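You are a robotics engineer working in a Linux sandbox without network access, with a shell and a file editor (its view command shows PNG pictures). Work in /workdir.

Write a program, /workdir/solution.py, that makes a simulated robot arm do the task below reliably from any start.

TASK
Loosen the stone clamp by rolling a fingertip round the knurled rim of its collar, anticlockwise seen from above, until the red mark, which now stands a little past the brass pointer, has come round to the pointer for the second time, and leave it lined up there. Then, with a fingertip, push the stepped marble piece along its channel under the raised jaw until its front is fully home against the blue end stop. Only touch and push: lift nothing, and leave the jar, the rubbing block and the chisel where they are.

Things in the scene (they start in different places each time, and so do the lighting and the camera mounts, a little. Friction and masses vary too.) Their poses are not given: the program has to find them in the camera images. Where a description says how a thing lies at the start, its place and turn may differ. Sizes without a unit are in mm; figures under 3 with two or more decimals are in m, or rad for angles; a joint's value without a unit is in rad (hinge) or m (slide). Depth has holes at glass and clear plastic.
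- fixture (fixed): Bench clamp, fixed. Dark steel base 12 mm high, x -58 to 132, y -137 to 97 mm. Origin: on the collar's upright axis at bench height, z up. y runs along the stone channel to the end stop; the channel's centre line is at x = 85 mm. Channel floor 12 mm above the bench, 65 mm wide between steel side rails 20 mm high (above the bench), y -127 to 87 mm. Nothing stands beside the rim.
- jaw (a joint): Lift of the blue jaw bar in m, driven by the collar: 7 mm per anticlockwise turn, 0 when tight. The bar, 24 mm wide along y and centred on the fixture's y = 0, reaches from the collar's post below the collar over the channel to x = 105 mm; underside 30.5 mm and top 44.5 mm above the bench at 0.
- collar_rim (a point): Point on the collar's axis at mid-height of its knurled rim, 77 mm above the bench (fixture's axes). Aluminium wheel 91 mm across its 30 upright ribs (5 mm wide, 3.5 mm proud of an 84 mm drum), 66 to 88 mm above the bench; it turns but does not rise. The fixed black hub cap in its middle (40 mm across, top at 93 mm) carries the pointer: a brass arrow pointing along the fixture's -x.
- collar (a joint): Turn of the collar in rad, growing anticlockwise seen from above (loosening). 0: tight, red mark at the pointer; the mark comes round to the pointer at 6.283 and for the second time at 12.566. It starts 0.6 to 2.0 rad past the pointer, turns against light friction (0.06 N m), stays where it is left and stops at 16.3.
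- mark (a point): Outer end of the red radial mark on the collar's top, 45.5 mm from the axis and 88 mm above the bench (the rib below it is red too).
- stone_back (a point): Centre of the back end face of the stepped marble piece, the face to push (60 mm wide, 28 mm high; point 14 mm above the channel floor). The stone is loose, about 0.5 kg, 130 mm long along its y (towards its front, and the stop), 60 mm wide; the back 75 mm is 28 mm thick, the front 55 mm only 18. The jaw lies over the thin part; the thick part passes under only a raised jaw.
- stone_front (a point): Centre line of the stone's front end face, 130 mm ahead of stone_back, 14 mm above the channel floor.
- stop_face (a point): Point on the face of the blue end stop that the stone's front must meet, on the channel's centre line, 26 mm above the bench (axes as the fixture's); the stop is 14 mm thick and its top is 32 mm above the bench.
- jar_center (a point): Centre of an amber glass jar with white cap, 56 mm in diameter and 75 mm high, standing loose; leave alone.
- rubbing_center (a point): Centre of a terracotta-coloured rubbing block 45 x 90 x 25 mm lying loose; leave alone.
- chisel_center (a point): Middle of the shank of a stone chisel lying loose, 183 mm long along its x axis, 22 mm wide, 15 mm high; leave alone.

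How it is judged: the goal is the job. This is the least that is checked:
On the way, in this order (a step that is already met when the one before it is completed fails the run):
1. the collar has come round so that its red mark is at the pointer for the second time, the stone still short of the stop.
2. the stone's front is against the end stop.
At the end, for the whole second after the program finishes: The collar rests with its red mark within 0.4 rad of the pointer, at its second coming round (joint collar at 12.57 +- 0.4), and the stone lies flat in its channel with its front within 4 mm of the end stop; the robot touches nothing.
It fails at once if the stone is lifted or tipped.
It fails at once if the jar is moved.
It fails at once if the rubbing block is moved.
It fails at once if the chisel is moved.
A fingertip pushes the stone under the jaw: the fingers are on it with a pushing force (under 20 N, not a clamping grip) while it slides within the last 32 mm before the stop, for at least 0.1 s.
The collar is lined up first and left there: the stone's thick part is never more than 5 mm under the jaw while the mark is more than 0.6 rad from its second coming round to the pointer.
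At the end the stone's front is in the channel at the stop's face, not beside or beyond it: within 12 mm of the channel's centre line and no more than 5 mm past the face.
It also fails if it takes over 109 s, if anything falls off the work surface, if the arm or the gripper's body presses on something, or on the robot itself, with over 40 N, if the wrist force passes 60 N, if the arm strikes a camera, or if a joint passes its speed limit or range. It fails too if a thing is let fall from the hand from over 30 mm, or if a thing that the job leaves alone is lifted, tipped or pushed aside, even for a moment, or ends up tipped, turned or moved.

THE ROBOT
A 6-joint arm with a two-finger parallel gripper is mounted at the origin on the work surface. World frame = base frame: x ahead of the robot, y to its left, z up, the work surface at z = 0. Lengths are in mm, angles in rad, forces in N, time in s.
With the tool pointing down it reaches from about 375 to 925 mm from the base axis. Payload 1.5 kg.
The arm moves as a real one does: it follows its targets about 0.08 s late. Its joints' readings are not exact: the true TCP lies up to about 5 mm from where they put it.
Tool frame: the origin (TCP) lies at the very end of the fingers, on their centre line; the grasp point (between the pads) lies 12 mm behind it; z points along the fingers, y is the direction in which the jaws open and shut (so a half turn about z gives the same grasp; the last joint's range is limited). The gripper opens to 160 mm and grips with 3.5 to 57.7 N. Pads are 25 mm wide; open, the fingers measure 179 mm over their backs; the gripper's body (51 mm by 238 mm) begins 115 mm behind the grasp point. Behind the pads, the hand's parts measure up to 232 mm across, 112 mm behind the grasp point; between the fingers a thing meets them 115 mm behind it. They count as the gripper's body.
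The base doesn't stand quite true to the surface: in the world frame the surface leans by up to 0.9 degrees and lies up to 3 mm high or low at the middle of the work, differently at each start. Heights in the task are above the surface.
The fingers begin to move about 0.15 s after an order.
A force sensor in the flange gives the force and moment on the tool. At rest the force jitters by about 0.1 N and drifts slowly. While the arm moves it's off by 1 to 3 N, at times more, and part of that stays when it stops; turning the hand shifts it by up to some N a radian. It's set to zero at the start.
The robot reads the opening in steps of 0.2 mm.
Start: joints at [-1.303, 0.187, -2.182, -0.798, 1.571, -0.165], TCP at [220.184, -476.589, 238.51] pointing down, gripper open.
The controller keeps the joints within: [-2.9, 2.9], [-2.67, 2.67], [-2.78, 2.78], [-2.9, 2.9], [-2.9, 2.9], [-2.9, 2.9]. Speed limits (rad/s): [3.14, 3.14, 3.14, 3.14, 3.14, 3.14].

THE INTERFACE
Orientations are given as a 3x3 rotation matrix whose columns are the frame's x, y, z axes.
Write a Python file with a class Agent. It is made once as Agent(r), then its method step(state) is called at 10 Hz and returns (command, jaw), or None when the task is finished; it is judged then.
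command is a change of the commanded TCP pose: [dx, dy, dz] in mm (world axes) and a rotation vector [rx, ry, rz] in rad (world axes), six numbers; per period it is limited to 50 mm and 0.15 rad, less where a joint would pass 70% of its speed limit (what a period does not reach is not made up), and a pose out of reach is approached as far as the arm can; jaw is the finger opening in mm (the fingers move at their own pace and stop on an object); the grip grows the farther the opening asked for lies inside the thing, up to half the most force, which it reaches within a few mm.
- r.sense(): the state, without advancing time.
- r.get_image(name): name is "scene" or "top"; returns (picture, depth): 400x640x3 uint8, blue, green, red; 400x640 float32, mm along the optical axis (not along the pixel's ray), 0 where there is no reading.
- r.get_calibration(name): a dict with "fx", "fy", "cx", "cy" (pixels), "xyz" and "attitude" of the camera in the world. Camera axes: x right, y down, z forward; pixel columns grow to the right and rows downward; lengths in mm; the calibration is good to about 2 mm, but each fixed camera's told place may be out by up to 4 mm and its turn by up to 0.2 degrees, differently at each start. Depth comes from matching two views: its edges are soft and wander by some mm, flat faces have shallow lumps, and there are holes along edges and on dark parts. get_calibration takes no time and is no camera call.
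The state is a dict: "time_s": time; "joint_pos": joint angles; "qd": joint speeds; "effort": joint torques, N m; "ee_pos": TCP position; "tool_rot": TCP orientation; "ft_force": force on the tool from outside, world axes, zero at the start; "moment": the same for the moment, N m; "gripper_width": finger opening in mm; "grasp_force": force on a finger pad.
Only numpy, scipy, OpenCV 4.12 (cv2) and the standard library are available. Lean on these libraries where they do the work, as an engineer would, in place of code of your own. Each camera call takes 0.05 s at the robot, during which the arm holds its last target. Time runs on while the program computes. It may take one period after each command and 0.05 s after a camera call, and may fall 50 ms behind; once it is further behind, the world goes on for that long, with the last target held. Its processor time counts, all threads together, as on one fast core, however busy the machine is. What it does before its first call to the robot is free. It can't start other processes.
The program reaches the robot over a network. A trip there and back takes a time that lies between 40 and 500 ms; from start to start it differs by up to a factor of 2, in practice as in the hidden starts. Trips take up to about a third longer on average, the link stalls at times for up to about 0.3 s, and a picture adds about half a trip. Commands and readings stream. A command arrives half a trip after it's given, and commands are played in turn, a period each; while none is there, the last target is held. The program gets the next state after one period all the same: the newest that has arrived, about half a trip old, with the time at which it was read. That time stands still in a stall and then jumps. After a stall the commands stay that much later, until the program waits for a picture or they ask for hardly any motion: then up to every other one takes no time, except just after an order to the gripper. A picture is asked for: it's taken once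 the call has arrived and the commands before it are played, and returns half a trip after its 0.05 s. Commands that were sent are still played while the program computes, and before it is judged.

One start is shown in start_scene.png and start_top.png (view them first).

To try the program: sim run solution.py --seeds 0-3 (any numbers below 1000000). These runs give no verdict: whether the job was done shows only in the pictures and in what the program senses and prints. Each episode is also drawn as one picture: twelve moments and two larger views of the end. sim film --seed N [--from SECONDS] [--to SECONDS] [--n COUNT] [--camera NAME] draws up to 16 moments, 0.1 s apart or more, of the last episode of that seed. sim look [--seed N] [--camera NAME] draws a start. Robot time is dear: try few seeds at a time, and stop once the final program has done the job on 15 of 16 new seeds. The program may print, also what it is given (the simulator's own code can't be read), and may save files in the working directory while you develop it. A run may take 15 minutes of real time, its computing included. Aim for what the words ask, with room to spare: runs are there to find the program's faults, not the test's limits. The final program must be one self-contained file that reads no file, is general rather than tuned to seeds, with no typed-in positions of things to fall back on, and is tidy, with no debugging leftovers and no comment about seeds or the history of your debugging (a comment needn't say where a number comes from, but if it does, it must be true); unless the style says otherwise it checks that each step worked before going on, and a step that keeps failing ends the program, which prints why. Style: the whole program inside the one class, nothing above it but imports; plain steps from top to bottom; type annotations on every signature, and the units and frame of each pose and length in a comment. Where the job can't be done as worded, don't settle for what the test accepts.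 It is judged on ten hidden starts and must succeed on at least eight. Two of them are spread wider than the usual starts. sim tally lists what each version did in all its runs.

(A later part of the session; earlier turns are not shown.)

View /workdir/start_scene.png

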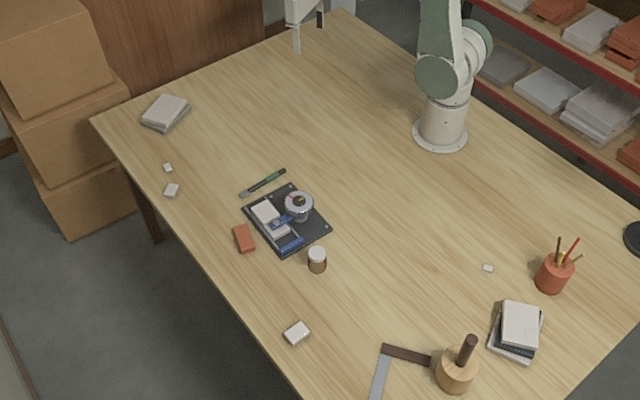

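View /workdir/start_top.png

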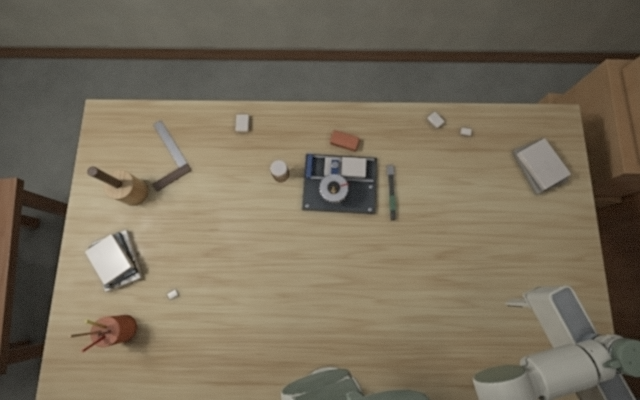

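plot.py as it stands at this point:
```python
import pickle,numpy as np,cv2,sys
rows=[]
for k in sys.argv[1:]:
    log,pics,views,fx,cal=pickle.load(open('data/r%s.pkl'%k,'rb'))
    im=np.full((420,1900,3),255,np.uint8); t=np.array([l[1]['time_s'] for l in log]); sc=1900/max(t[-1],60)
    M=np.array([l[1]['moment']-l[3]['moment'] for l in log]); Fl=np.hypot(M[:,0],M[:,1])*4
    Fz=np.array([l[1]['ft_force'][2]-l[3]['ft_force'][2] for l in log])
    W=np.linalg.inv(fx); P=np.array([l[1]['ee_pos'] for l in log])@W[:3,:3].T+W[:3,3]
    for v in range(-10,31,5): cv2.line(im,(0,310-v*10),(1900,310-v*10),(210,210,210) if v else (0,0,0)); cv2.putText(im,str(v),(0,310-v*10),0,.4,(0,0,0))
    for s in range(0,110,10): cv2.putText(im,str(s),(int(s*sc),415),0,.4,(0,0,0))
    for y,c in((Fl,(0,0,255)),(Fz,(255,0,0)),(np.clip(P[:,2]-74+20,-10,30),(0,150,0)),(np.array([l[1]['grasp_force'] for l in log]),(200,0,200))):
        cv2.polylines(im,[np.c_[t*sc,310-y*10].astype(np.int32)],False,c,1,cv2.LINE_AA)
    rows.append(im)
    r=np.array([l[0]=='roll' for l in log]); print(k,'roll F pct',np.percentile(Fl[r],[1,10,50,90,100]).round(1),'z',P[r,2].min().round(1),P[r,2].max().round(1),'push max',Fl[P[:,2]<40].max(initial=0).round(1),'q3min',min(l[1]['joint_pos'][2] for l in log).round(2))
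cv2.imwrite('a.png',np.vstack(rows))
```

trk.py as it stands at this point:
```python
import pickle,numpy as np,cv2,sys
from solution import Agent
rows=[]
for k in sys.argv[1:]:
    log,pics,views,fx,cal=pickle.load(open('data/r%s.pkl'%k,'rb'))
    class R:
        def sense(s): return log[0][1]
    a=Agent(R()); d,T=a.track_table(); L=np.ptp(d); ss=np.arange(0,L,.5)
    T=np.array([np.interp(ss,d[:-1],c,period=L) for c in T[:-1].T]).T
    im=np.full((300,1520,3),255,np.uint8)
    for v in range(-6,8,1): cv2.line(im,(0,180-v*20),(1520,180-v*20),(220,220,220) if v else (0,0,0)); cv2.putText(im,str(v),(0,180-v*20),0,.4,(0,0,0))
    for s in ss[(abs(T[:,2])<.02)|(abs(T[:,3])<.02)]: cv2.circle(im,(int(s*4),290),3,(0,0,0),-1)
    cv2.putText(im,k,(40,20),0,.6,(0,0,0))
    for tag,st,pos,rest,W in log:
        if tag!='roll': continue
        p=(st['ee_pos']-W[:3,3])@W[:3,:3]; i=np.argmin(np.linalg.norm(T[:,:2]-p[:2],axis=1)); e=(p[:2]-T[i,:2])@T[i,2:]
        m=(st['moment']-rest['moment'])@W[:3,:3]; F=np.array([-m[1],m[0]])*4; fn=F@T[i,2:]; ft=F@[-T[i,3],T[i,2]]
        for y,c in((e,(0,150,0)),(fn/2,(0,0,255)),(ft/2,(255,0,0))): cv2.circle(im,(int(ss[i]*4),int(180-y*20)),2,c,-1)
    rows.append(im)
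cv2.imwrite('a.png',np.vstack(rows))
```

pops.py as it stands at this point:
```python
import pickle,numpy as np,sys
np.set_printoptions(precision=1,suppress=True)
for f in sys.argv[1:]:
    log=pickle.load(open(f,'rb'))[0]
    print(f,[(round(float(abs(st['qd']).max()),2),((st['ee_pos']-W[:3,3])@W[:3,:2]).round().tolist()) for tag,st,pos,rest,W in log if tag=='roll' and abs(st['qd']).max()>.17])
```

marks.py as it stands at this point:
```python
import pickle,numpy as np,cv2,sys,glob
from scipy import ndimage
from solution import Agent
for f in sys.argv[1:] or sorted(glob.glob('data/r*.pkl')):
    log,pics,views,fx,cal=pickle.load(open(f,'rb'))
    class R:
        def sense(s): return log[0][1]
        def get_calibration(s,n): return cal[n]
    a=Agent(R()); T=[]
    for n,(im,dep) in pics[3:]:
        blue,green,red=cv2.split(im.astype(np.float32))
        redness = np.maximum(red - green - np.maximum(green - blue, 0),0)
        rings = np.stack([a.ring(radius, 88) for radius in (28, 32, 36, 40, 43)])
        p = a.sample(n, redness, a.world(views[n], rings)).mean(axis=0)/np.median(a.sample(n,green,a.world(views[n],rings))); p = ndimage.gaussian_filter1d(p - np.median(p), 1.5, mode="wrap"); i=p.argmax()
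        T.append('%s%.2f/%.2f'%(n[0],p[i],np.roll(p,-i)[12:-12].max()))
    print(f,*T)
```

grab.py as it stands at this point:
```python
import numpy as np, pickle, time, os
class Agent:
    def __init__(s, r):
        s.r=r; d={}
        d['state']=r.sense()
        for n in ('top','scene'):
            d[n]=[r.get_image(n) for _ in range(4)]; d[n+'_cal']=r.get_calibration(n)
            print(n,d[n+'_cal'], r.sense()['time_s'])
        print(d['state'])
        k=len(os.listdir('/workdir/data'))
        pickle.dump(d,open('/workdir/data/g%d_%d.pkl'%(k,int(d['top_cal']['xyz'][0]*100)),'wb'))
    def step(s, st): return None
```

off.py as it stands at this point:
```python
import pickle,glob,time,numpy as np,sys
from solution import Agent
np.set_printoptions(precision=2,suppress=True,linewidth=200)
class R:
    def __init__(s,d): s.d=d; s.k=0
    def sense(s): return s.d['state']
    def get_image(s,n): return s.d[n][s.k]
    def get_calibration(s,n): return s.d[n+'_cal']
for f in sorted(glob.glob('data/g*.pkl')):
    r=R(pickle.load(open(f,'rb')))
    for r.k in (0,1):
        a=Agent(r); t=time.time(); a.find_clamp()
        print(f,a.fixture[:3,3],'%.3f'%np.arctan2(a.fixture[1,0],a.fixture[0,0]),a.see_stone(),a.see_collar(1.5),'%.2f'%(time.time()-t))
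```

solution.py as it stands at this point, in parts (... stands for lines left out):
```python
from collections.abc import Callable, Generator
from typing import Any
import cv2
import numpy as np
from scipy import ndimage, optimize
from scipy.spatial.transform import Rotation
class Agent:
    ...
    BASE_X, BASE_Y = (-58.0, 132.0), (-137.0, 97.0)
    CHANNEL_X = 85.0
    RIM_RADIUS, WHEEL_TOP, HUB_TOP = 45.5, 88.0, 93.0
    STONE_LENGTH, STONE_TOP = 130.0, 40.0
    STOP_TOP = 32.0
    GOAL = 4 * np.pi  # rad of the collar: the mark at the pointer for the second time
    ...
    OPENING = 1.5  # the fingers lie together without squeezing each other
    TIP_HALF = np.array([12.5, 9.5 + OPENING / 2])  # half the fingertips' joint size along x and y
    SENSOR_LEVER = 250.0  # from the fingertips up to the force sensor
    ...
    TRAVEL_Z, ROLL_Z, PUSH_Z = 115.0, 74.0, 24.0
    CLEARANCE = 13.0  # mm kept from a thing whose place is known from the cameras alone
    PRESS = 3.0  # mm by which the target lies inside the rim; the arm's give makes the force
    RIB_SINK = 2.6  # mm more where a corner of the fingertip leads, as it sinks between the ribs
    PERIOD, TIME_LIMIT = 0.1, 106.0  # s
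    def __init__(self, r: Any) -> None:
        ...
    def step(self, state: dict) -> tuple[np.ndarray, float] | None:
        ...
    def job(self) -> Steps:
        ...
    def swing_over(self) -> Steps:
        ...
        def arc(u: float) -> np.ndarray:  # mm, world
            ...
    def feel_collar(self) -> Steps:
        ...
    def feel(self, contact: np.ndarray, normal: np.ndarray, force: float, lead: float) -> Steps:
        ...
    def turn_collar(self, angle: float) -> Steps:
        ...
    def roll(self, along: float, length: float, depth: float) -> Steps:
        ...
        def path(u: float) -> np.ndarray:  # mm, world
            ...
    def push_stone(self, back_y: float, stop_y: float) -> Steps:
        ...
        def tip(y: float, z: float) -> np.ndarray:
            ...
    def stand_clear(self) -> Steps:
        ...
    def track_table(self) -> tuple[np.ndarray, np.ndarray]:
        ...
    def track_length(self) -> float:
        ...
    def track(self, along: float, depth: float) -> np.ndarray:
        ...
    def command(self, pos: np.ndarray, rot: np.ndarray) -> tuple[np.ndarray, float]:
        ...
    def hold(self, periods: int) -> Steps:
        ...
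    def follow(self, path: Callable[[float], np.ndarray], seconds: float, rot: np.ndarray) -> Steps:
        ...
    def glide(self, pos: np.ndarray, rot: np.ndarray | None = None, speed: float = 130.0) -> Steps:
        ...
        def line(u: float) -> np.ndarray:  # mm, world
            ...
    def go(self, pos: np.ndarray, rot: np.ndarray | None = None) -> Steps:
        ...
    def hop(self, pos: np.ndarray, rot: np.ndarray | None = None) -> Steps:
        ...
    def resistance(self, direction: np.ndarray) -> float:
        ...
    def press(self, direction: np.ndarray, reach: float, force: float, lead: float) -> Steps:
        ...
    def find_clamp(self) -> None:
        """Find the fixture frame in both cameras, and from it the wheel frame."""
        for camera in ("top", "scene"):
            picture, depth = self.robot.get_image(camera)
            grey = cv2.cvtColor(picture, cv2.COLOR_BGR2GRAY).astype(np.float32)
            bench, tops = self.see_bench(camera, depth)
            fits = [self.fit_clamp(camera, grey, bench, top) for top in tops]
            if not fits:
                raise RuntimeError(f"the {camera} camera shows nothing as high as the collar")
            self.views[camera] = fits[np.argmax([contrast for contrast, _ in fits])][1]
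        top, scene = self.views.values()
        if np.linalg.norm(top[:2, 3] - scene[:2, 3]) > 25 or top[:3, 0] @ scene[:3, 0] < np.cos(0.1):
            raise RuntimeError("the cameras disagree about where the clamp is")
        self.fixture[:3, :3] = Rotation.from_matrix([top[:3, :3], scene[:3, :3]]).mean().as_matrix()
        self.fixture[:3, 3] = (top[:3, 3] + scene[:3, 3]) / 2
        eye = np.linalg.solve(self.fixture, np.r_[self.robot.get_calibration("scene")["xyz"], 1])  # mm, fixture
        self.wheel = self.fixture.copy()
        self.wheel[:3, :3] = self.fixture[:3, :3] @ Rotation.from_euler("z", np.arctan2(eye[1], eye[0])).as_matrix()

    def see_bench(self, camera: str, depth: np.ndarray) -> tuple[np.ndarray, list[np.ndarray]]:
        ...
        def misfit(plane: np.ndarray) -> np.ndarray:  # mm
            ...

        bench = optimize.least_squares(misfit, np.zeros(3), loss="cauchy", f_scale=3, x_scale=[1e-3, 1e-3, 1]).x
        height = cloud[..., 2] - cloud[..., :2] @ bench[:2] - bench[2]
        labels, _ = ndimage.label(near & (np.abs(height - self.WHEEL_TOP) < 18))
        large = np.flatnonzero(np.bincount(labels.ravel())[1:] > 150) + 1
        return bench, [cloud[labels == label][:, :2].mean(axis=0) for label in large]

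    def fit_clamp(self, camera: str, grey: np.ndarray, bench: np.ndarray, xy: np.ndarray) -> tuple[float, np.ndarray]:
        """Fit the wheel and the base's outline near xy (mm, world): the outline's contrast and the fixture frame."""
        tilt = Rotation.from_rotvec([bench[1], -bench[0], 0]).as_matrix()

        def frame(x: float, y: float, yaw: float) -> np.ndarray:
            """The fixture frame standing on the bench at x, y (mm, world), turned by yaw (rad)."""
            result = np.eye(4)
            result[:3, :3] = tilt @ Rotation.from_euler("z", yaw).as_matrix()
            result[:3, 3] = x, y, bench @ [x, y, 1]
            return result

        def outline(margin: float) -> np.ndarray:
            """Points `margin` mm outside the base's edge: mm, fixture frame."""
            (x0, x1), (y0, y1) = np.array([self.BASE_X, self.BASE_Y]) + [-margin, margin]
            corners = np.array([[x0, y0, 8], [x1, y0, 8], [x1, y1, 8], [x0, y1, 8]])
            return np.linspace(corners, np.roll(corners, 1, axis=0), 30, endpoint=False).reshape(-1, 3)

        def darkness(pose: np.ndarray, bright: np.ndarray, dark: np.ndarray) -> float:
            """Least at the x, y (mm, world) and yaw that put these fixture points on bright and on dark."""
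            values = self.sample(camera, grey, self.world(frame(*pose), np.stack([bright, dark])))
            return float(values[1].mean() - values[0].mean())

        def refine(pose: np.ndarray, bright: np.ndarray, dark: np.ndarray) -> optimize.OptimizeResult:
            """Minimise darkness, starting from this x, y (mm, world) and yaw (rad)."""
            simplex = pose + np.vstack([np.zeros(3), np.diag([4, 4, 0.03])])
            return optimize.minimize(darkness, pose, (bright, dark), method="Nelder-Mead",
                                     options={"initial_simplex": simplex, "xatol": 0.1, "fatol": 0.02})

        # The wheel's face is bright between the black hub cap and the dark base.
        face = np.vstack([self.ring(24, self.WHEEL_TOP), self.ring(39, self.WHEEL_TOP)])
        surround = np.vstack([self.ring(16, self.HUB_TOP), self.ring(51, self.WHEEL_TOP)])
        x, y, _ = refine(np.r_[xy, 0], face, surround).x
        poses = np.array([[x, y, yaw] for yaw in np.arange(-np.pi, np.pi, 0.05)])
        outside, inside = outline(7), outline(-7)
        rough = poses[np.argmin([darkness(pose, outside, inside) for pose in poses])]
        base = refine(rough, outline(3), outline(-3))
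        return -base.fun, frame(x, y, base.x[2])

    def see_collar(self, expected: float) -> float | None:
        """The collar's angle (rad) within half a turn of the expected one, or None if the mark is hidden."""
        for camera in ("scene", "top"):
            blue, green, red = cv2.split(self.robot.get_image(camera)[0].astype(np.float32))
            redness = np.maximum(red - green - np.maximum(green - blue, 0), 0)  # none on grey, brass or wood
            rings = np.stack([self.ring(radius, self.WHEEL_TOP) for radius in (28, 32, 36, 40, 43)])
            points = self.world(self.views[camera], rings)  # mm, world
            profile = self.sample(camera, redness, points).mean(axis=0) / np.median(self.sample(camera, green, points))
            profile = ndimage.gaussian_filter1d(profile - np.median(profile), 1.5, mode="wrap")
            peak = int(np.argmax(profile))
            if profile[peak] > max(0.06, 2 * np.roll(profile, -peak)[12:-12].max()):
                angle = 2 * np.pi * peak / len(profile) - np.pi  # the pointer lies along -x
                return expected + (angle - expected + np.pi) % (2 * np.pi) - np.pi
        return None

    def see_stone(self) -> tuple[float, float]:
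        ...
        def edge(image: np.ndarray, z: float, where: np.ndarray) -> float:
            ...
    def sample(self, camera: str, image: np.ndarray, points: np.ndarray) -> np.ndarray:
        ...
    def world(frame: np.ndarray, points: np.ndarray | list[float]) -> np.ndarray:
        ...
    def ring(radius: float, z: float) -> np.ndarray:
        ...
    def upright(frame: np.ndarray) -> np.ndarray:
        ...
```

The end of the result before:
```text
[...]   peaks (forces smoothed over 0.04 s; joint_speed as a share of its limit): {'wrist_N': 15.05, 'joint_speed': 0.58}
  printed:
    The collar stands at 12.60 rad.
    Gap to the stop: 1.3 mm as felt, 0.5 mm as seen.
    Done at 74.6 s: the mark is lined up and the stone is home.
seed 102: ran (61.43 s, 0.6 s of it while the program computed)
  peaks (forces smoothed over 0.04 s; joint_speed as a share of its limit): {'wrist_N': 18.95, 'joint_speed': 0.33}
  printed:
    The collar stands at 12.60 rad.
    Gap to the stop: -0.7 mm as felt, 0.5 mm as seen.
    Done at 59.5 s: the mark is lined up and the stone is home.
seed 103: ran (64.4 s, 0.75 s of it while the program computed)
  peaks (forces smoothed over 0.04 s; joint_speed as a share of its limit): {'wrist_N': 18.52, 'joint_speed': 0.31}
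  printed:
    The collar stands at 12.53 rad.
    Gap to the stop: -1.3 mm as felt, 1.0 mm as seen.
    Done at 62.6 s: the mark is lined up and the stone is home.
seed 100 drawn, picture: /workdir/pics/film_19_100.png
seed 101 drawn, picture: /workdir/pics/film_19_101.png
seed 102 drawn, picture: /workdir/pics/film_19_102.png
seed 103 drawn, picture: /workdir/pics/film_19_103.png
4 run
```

```bash
cd /workdir; mv data/r447.pkl old/c_r447.pkl; python3 mkdev.py; sim run dev.py --seeds 101; k=$(ls data/r*.pkl | sed 's/.*r\([0-9]*\).pkl/\1/'); python3 plot.py $k; cp a.png b.png; python3 trk.py $k; python3 pops.py data/r*.pkl; python3 marks.py; python3 -c "
import cv2,numpy as np
a=cv2.imread('a.png');b=cv2.imread('b.png');cv2.imwrite('a.png',np.vstack([b,cv2.resize(a,(1900,375))]))"
```

View /workdir/a.png

```text
seed 101: ran (76.65 s, 0.5 s of it while the program computed)
  peaks (forces smoothed over 0.04 s; joint_speed as a share of its limit): {'wrist_N': 17.0, 'joint_speed': 0.38}
  printed:
    0.0 look exp 1.57 seen 1.33 (2)
    press 8.5-12.1
    press 14.8-17.4
    press 20.5-22.8
    31.5 look exp 3.73 seen None (2)
    36.1 look exp 6.13 seen None (2)
    40.6 look exp 8.53 seen 8.31 (2)
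    45.2 look exp 10.71 seen None (2)
    48.4 look exp 12.17 seen None (2)
    50.0 look exp 12.57 seen None (2)
    51.4 look exp 12.57 seen None (2)
    53.9 look exp 12.57 seen 12.36 (2)
    58.7 look exp 12.57 seen None (2)
    60.1 look exp 12.57 seen None (2)
    62.5 look exp 12.57 seen 12.57 (2)
    The collar stands at 12.57 rad.
    press 65.7-71.3
    Gap to the stop: 0.8 mm as felt, 0.0 mm as seen.
    74.5 look exp 12.57 seen 12.6 (2)
    Done at 74.5 s: the mark is lined up and the stone is home.
    log 496 fixture [4.998e+02 6.430e+01 1.000e-01] yaw 0.09 shift [ 1.  -0.3  4.3]
seed 101 drawn, picture: /workdir/pics/film_20_101.png
1 run
496 roll F pct [ 3.7  4.9  6.1  8.  13.6] z 72.7 75.1 push max 7.9 q3min -2.57
data/r496.pkl [(0.42, [37.0, 46.0]), (0.28, [-58.0, 9.0])]
data/r496.pkl s0.01/0.00 t0.15/0.02 s0.05/0.00 t0.03/0.00 s0.02/0.00 t0.00/0.00 s0.01/0.00 t0.14/0.01 s0.03/0.00 t0.00/0.00 s0.02/0.01 t0.01/0.01 s0.01/0.01 t0.02/0.01 s0.01/0.01 t0.02/0.01 s0.01/0.00 t0.16/0.02 s0.02/0.01 t0.01/0.01 s0.02/0.00 t0.02/0.01 s0.01/0.00 t0.15/0.02 s0.01/0.00 s0.01/0.00 t0.16/0.01
```

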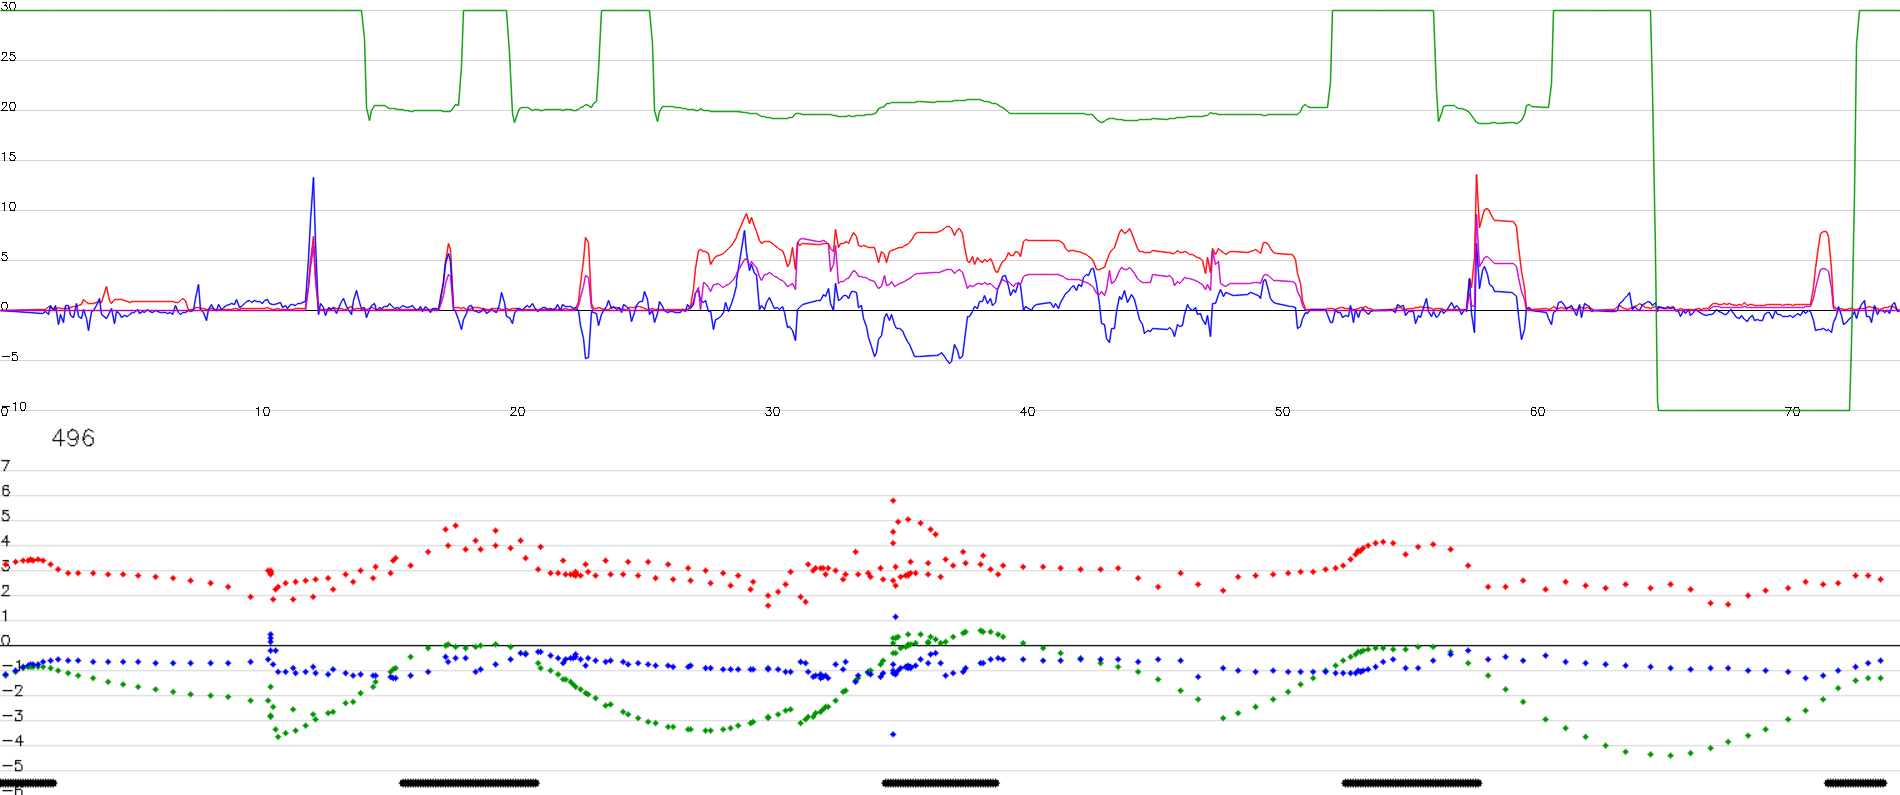

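```bash
cd /workdir; python3 - <<'E'
import pickle,numpy as np,cv2
from solution import Agent
log,pics,views,fx,cal=pickle.load(open('data/r496.pkl','rb'))
class R:
    def sense(s): return log[0][1]
    def get_calibration(s,n): return cal[n]
a=Agent(R()); T=[]
for i in (3,4,5,7,11,19,20,28):
    n,(im,dep)=pics[i]
    X,Y=np.meshgrid(np.arange(-60,60,.3),np.arange(60,-60,-.3)); W=a.world(views[n],np.dstack([X,Y,X*0+88]))
    T.append(np.dstack([a.sample(n,im[...,c].astype(np.float32),W) for c in range(3)]).astype(np.uint8))
cv2.imwrite('b.png',np.vstack([np.hstack(T[:4]),np.hstack(T[4:])]))
n,(im,dep)=pics[3]
rings=np.stack([a.ring(r,88) for r in (28,32,36,40)])
print(np.array([a.sample(n,im[...,c].astype(np.float32),a.world(views[n],rings)).mean(0) for c in range(3)]).T[116:140].round().T)
E
```

View /workdir/b.png

```text
[[255. 255. 255. 255. 255. 255. 254. 252. 244. 234. 221. 218. 232. 246.
  253. 254. 255. 255. 255. 255. 255. 255. 255. 255.]
 [255. 255. 255. 255. 255. 255. 254. 252. 245. 235. 222. 220. 234. 246.
  253. 254. 255. 255. 255. 255. 255. 255. 255. 255.]
 [255. 255. 255. 255. 255. 255. 255. 253. 248. 239. 229. 227. 239. 248.
  254. 255. 255. 255. 255. 255. 255. 255. 255. 255.]]
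```

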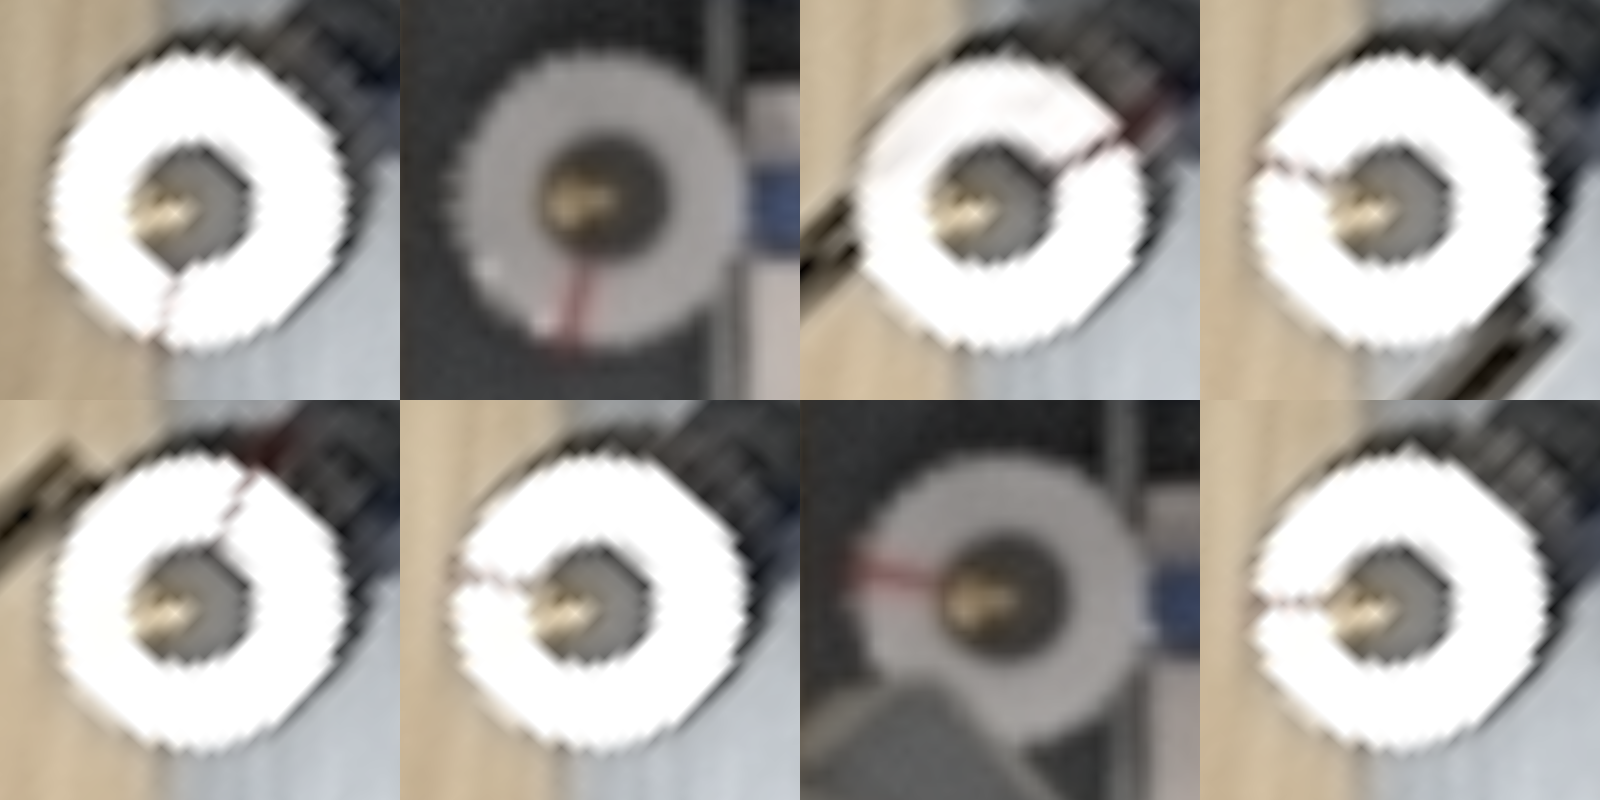

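```bash
cd /workdir; rm pics/look_*; for i in $(seq 200 259); do p=$(sim look --seed $i --camera scene | sed 's/picture: //'); mv $p old/s$i.png; done; python3 - <<'E'
import cv2,numpy as np
T=[]
for k in range(200,260):
    im=cv2.imread('old/s%d.png'%k)[130:290,220:410].copy()
    cv2.putText(im,str(k),(3,18),0,.6,(0,0,255),2); T.append(im)
cv2.imwrite('a.png',np.vstack([np.hstack(T[i:i+10]) for i in range(0,60,10)]))
E
```

View /workdir/a.png

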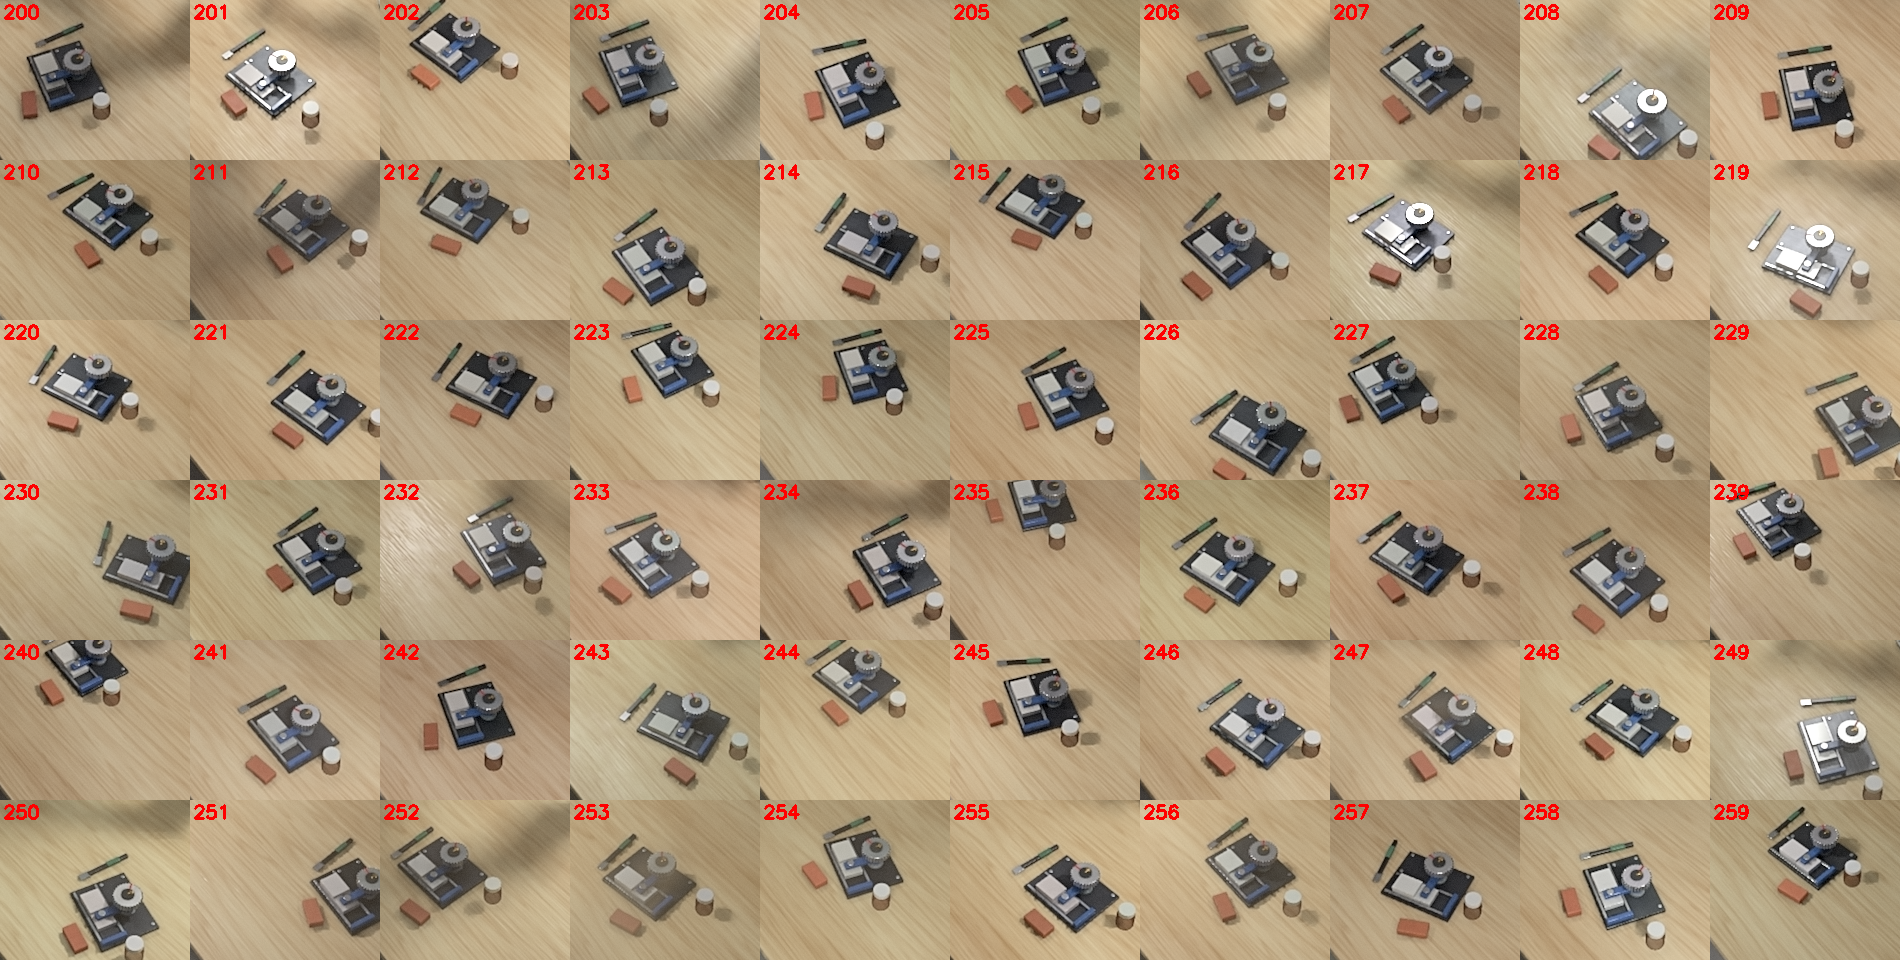

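```bash
cd /workdir; for i in $(seq 200 259); do p=$(sim look --seed $i --camera top | sed 's/picture: //'); mv $p old/t$i.png; done; python3 - <<'E'
import cv2,numpy as np
T=[]
for k in range(200,260):
    im=cv2.imread('old/t%d.png'%k)[135:295,235:425].copy()
    cv2.putText(im,str(k),(3,18),0,.6,(0,0,255),2); T.append(im)
cv2.imwrite('a.png',np.vstack([np.hstack(T[i:i+10]) for i in range(0,60,10)]))
E
sed -i 's/range(4)/range(2)/; /print/d' grab.py; for s in 201 208 217 219 249 253; do sim run grab.py --seeds $s | head -1; done; ls data
```

View /workdir/a.png

```text
seed 201: ran (2.69 s)
seed 208: ran (2.38 s)
seed 217: ran (2.41 s)
seed 219: ran (2.8 s)
seed 249: ran (2.44 s)
seed 253: ran (2.43 s)
e575.pkl
g0_31610.pkl
g10_33406.pkl
g11_31798.pkl
g12_32092.pkl
g13_31382.pkl
g1_32644.pkl
g2_32664.pkl
g3_31776.pkl
g4_32273.pkl
g5_32055.pkl
g8_32343.pkl
g9_35344.pkl
r496.pkl
```

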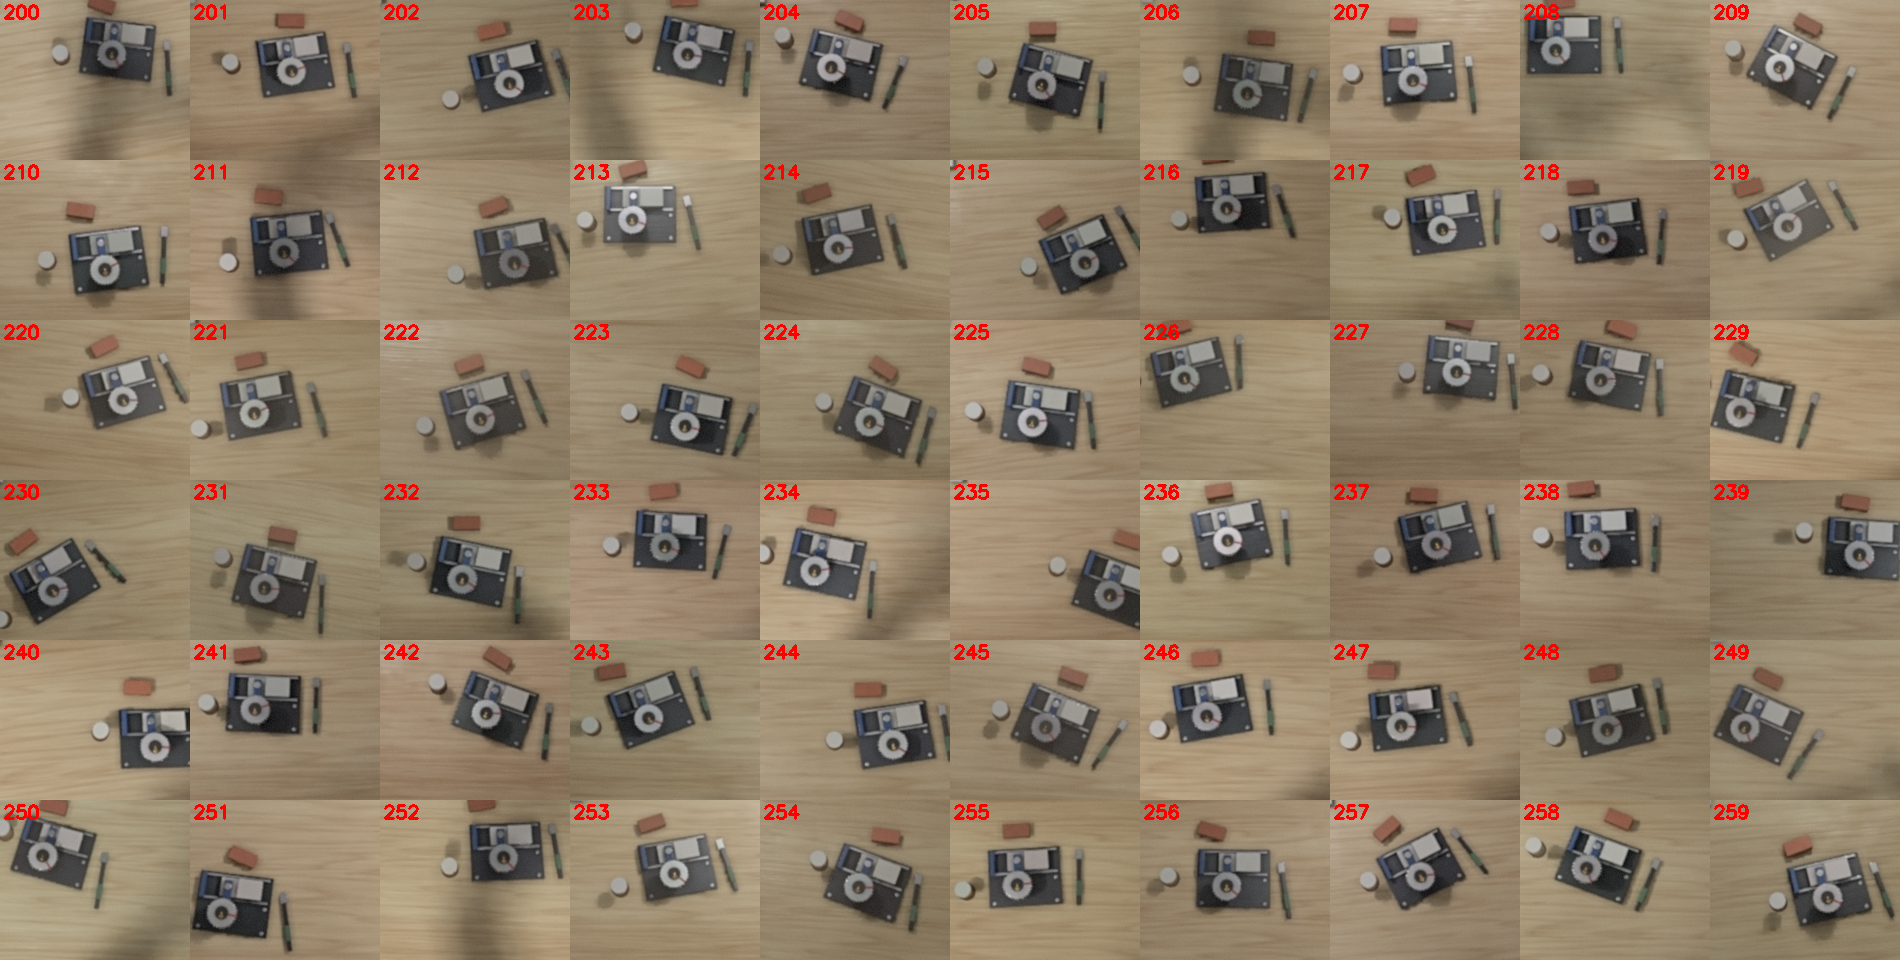

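```bash
cd /workdir; sim run grab.py --seeds 213 | head -1; cp solution.py old/v1.py; python3 - <<'E'
s=open('solution.py').read()
def rep(a,b):
    global s
    assert a in s,a
    s=s.replace(a,b)
rep('''            grey = cv2.cvtColor(picture, cv2.COLOR_BGR2GRAY).astype(np.float32)
''','')
rep("self.fit_clamp(camera, grey, bench, top)","self.fit_clamp(camera, picture, bench, top)")
rep("    def fit_clamp(self, camera: str, grey: np.ndarray, bench: np.ndarray, xy: np.ndarray) -> tuple[float, np.ndarray]:",
    "    def fit_clamp(self, camera: str, picture: np.ndarray, bench: np.ndarray,\n                  xy: np.ndarray) -> tuple[float, np.ndarray]:")
rep("        tilt = Rotation","        blue, green, red = cv2.split(picture.astype(np.float32))\n        tilt = Rotation")
a=s.index("        def darkness("); b=s.index("    def see_collar")
s=s[:a]+'''        def cost(pose: np.ndarray, image: np.ndarray, high: np.ndarray, low: np.ndarray) -> float:
            """Least at the x, y (mm, world) and yaw that put these fixture points on high and on low values."""
            values = self.sample(camera, image, self.world(frame(*pose), np.stack([high, low])))
            return float(values[1].mean() - values[0].mean())

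        def refine(pose: np.ndarray, *cues: np.ndarray) -> optimize.OptimizeResult:
            """Minimise the cost, starting from this x, y (mm, world) and yaw (rad)."""
            simplex = pose + np.vstack([np.zeros(3), np.diag([4, 4, 0.03])])
            return optimize.minimize(cost, pose, cues, method="Nelder-Mead",
                                     options={"initial_simplex": simplex, "xatol": 0.1, "fatol": 0.02})

        # The wheel's face is brighter than the hub cap within it and the base round it.
        face = np.vstack([self.ring(24, self.WHEEL_TOP), self.ring(39, self.WHEEL_TOP)])
        surround = np.vstack([self.ring(16, self.HUB_TOP), self.ring(51, self.WHEEL_TOP)])
        x, y, _ = refine(np.r_[xy, 0], green, face, surround).x
        # Glare can make the base as bright as the wooden bench, but not as warm in colour.
        warmth = red - blue
        poses = np.array([[x, y, yaw] for yaw in np.arange(-np.pi, np.pi, 0.05)])
        outside, inside = outline(7), outline(-7)
        rough = poses[np.argmin([cost(pose, warmth, outside, inside) for pose in poses])]
        base = refine(rough, warmth, outline(4), outline(-4))
        return -base.fun, frame(x, y, base.x[2])

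'''+s[b:]
open('solution.py','w').write(s)
E
cat > off2.py <<'E'
import pickle,glob,time,numpy as np,sys,cv2
sys.path.insert(0,'old')
import solution,v1
np.set_printoptions(precision=1,suppress=True,linewidth=200)
class R:
    def __init__(s,d): s.d=d; s.k=0
    def sense(s): return s.d['state']
    def get_image(s,n): return s.d[n][s.k]
    def get_calibration(s,n): return s.d[n+'_cal']
T=[]
for f in sorted(glob.glob('data/g*.pkl'),key=lambda f:int(f[6:].split('_')[0])):
    r=R(pickle.load(open(f,'rb'))); a=solution.Agent(r); b=v1.Agent(r); col=[]
    for n in('top','scene'):
        im,dep=r.get_image(n); bench,tops=a.see_bench(n,dep)
        A=sorted([a.fit_clamp(n,im,bench,t) for t in tops],key=lambda k:-k[0]); B=sorted([b.fit_clamp(n,cv2.cvtColor(im,cv2.COLOR_BGR2GRAY).astype('f'),bench,t) for t in tops],key=lambda k:-k[0])
        yaw=lambda F:'%.3f'%np.arctan2(F[1,0],F[0,0])
        print(f[5:8],n.ljust(5),'colour',A[0][1][:3,3],yaw(A[0][1]),np.array([k[0] for k in A]),'| grey',yaw(B[0][1]),np.array([k[0] for k in B]))
        X,Y=np.meshgrid(np.arange(-70,145,.8),np.arange(110,-150,-.8)); W=a.world(A[0][1],np.dstack([X,Y,X*0+38]))
        col.append(np.dstack([a.sample(n,im[...,c].astype('f'),W) for c in range(3)]).astype(np.uint8))
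    T.append(np.vstack(col))
cv2.imwrite('a.png',np.hstack(T[6:]))
E
python3 off2.py
```

View /workdir/a.png

```text
seed 213: ran (2.66 s)
g0_ top   colour [461.3  49.2  -9. ] 0.073 [20.   1.7  0.7] | grey 0.080 [34.  12.2  6. ]
g0_ scene colour [461.6  49.8  -6.9] 0.069 [22.3  2.7  0.8 -0.4] | grey 0.077 [79.3 12.5  7.7  6.3]
g1_ top   colour [536.6  53.4  -0.8] 0.395 [23.9  1.1  0.9] | grey 0.406 [45.4  8.7  5.9]
g1_ scene colour [540.6  48.1  -6.3] 0.405 [23.6  1.8  0.6] | grey 0.404 [57.2 10.1  7.4]
g2_ top   colour [575.9  -6.9   4.5] -0.440 [21.9  2.   1.1] | grey -0.435 [44.9  9.5  7.4]
g2_ scene colour [569.4  -2.6   9.6] -0.442 [17.1  1.9  0.8  0.7 -0.3] | grey -0.441 [52.2  9.1  7.4  6.7  5.2]
g3_ top   colour [586.3 -72.8  -1.9] -0.375 [17.8  1.2  0.9] | grey -0.364 [40.5  8.9  7.8]
g3_ scene colour [582.5 -65.1  -4.5] -0.368 [22.8  1.7  0.8 -0.1] | grey -0.369 [57.4 11.8  6.9  3.7]
g4_ top   colour [465.5  11.    0.2] -0.383 [19.9  0.8  0.6] | grey -0.383 [43.2  7.4  6.9]
g4_ scene colour [469.8  15.9   8.9] -0.384 [14.2  2.1  1.5  1.  -0.1] | grey -0.379 [43.6  9.9  7.4  6.9  3. ]
g5_ top   colour [442.2 114.9   1.6] -0.196 [20.6  1.4  1.4] | grey -0.195 [48.4  9.9  9.8]
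g5_ scene colour [446.2 114.5   5.3] -0.199 [22.5  2.3  1.6  1.3] | grey -0.188 [67.9 12.5  4.2  3.1]
g8_ top   colour [560.2 -23.6  -2.8] 0.075 [21.3  0.8  0.1] | grey 0.079 [40.9  6.7  6.5]
g8_ scene colour [563.2 -20.6   2.9] 0.090 [21.2  2.1  1.5  0.9  0.2] | grey 0.078 [44.4  6.2  6.   5.2  3.9]
g9_ top   colour [588.3 157.6  -0.1] 0.033 [18.8  0.6  0.2] | grey 0.040 [34.   6.   3.3]
g9_ scene colour [591.5 161.4   0.7] 0.043 [15.8  1.9  0.6  0.5 -0.3] | grey 0.129 [17.9  6.8  5.5  5.   4.9]
g10 top   colour [548.9 -47.1   2.9] 0.133 [20.8  4.9  3.9  1.3] | grey 0.141 [42.   9.5  8.   4.9]
g10 scene colour [553.4 -44.6   2. ] 0.141 [17.4  4.3  1.7  1.2  0.6] | grey 0.136 [34.8  5.4  5.   4.8  2.9]
g11 top   colour [572.6  60.6  -5.2] 0.434 [15.3  4.1  0.6  0.3] | grey 0.442 [26.   6.1  5.6  5.5]
g11 scene colour [572.   60.7  -5.3] 0.437 [17.4  5.3  3.5  0.6] | grey 0.433 [22.6  5.3  4.2  3.3]
g12 top   colour [520.6 177.5  -7. ] -0.412 [15.9  4.1  0.2] | grey -0.411 [31.   4.3  3.6]
g12 scene colour [532.5 181.3   8.9] -0.424 [17.4  4.4  1.6  0.8  0.7] | grey -0.407 [25.1  7.   6.6  5.1  2.6]
g13 top   colour [556.9 -29.3  -2.1] 0.173 [18.2  1.   0.8] | grey 0.181 [28.7  9.2  6. ]
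g13 scene colour [561.7 -30.8 -11.5] 0.190 [10.2  1.7  1.2  1.2  0.7] | grey 0.182 [24.9  5.1  4.8  4.4  4.2]
g14 top   colour [601.1  84.9  -1.3] -0.096 [17.1  0.7  0.6] | grey -0.093 [26.4  8.5  5.3]
g14 scene colour [602.2  75.1  -8.1] -0.089 [19.3  6.7  1.5  0.5  0.1] | grey -0.087 [48.9  7.8  7.1  4.6  3.2]
```

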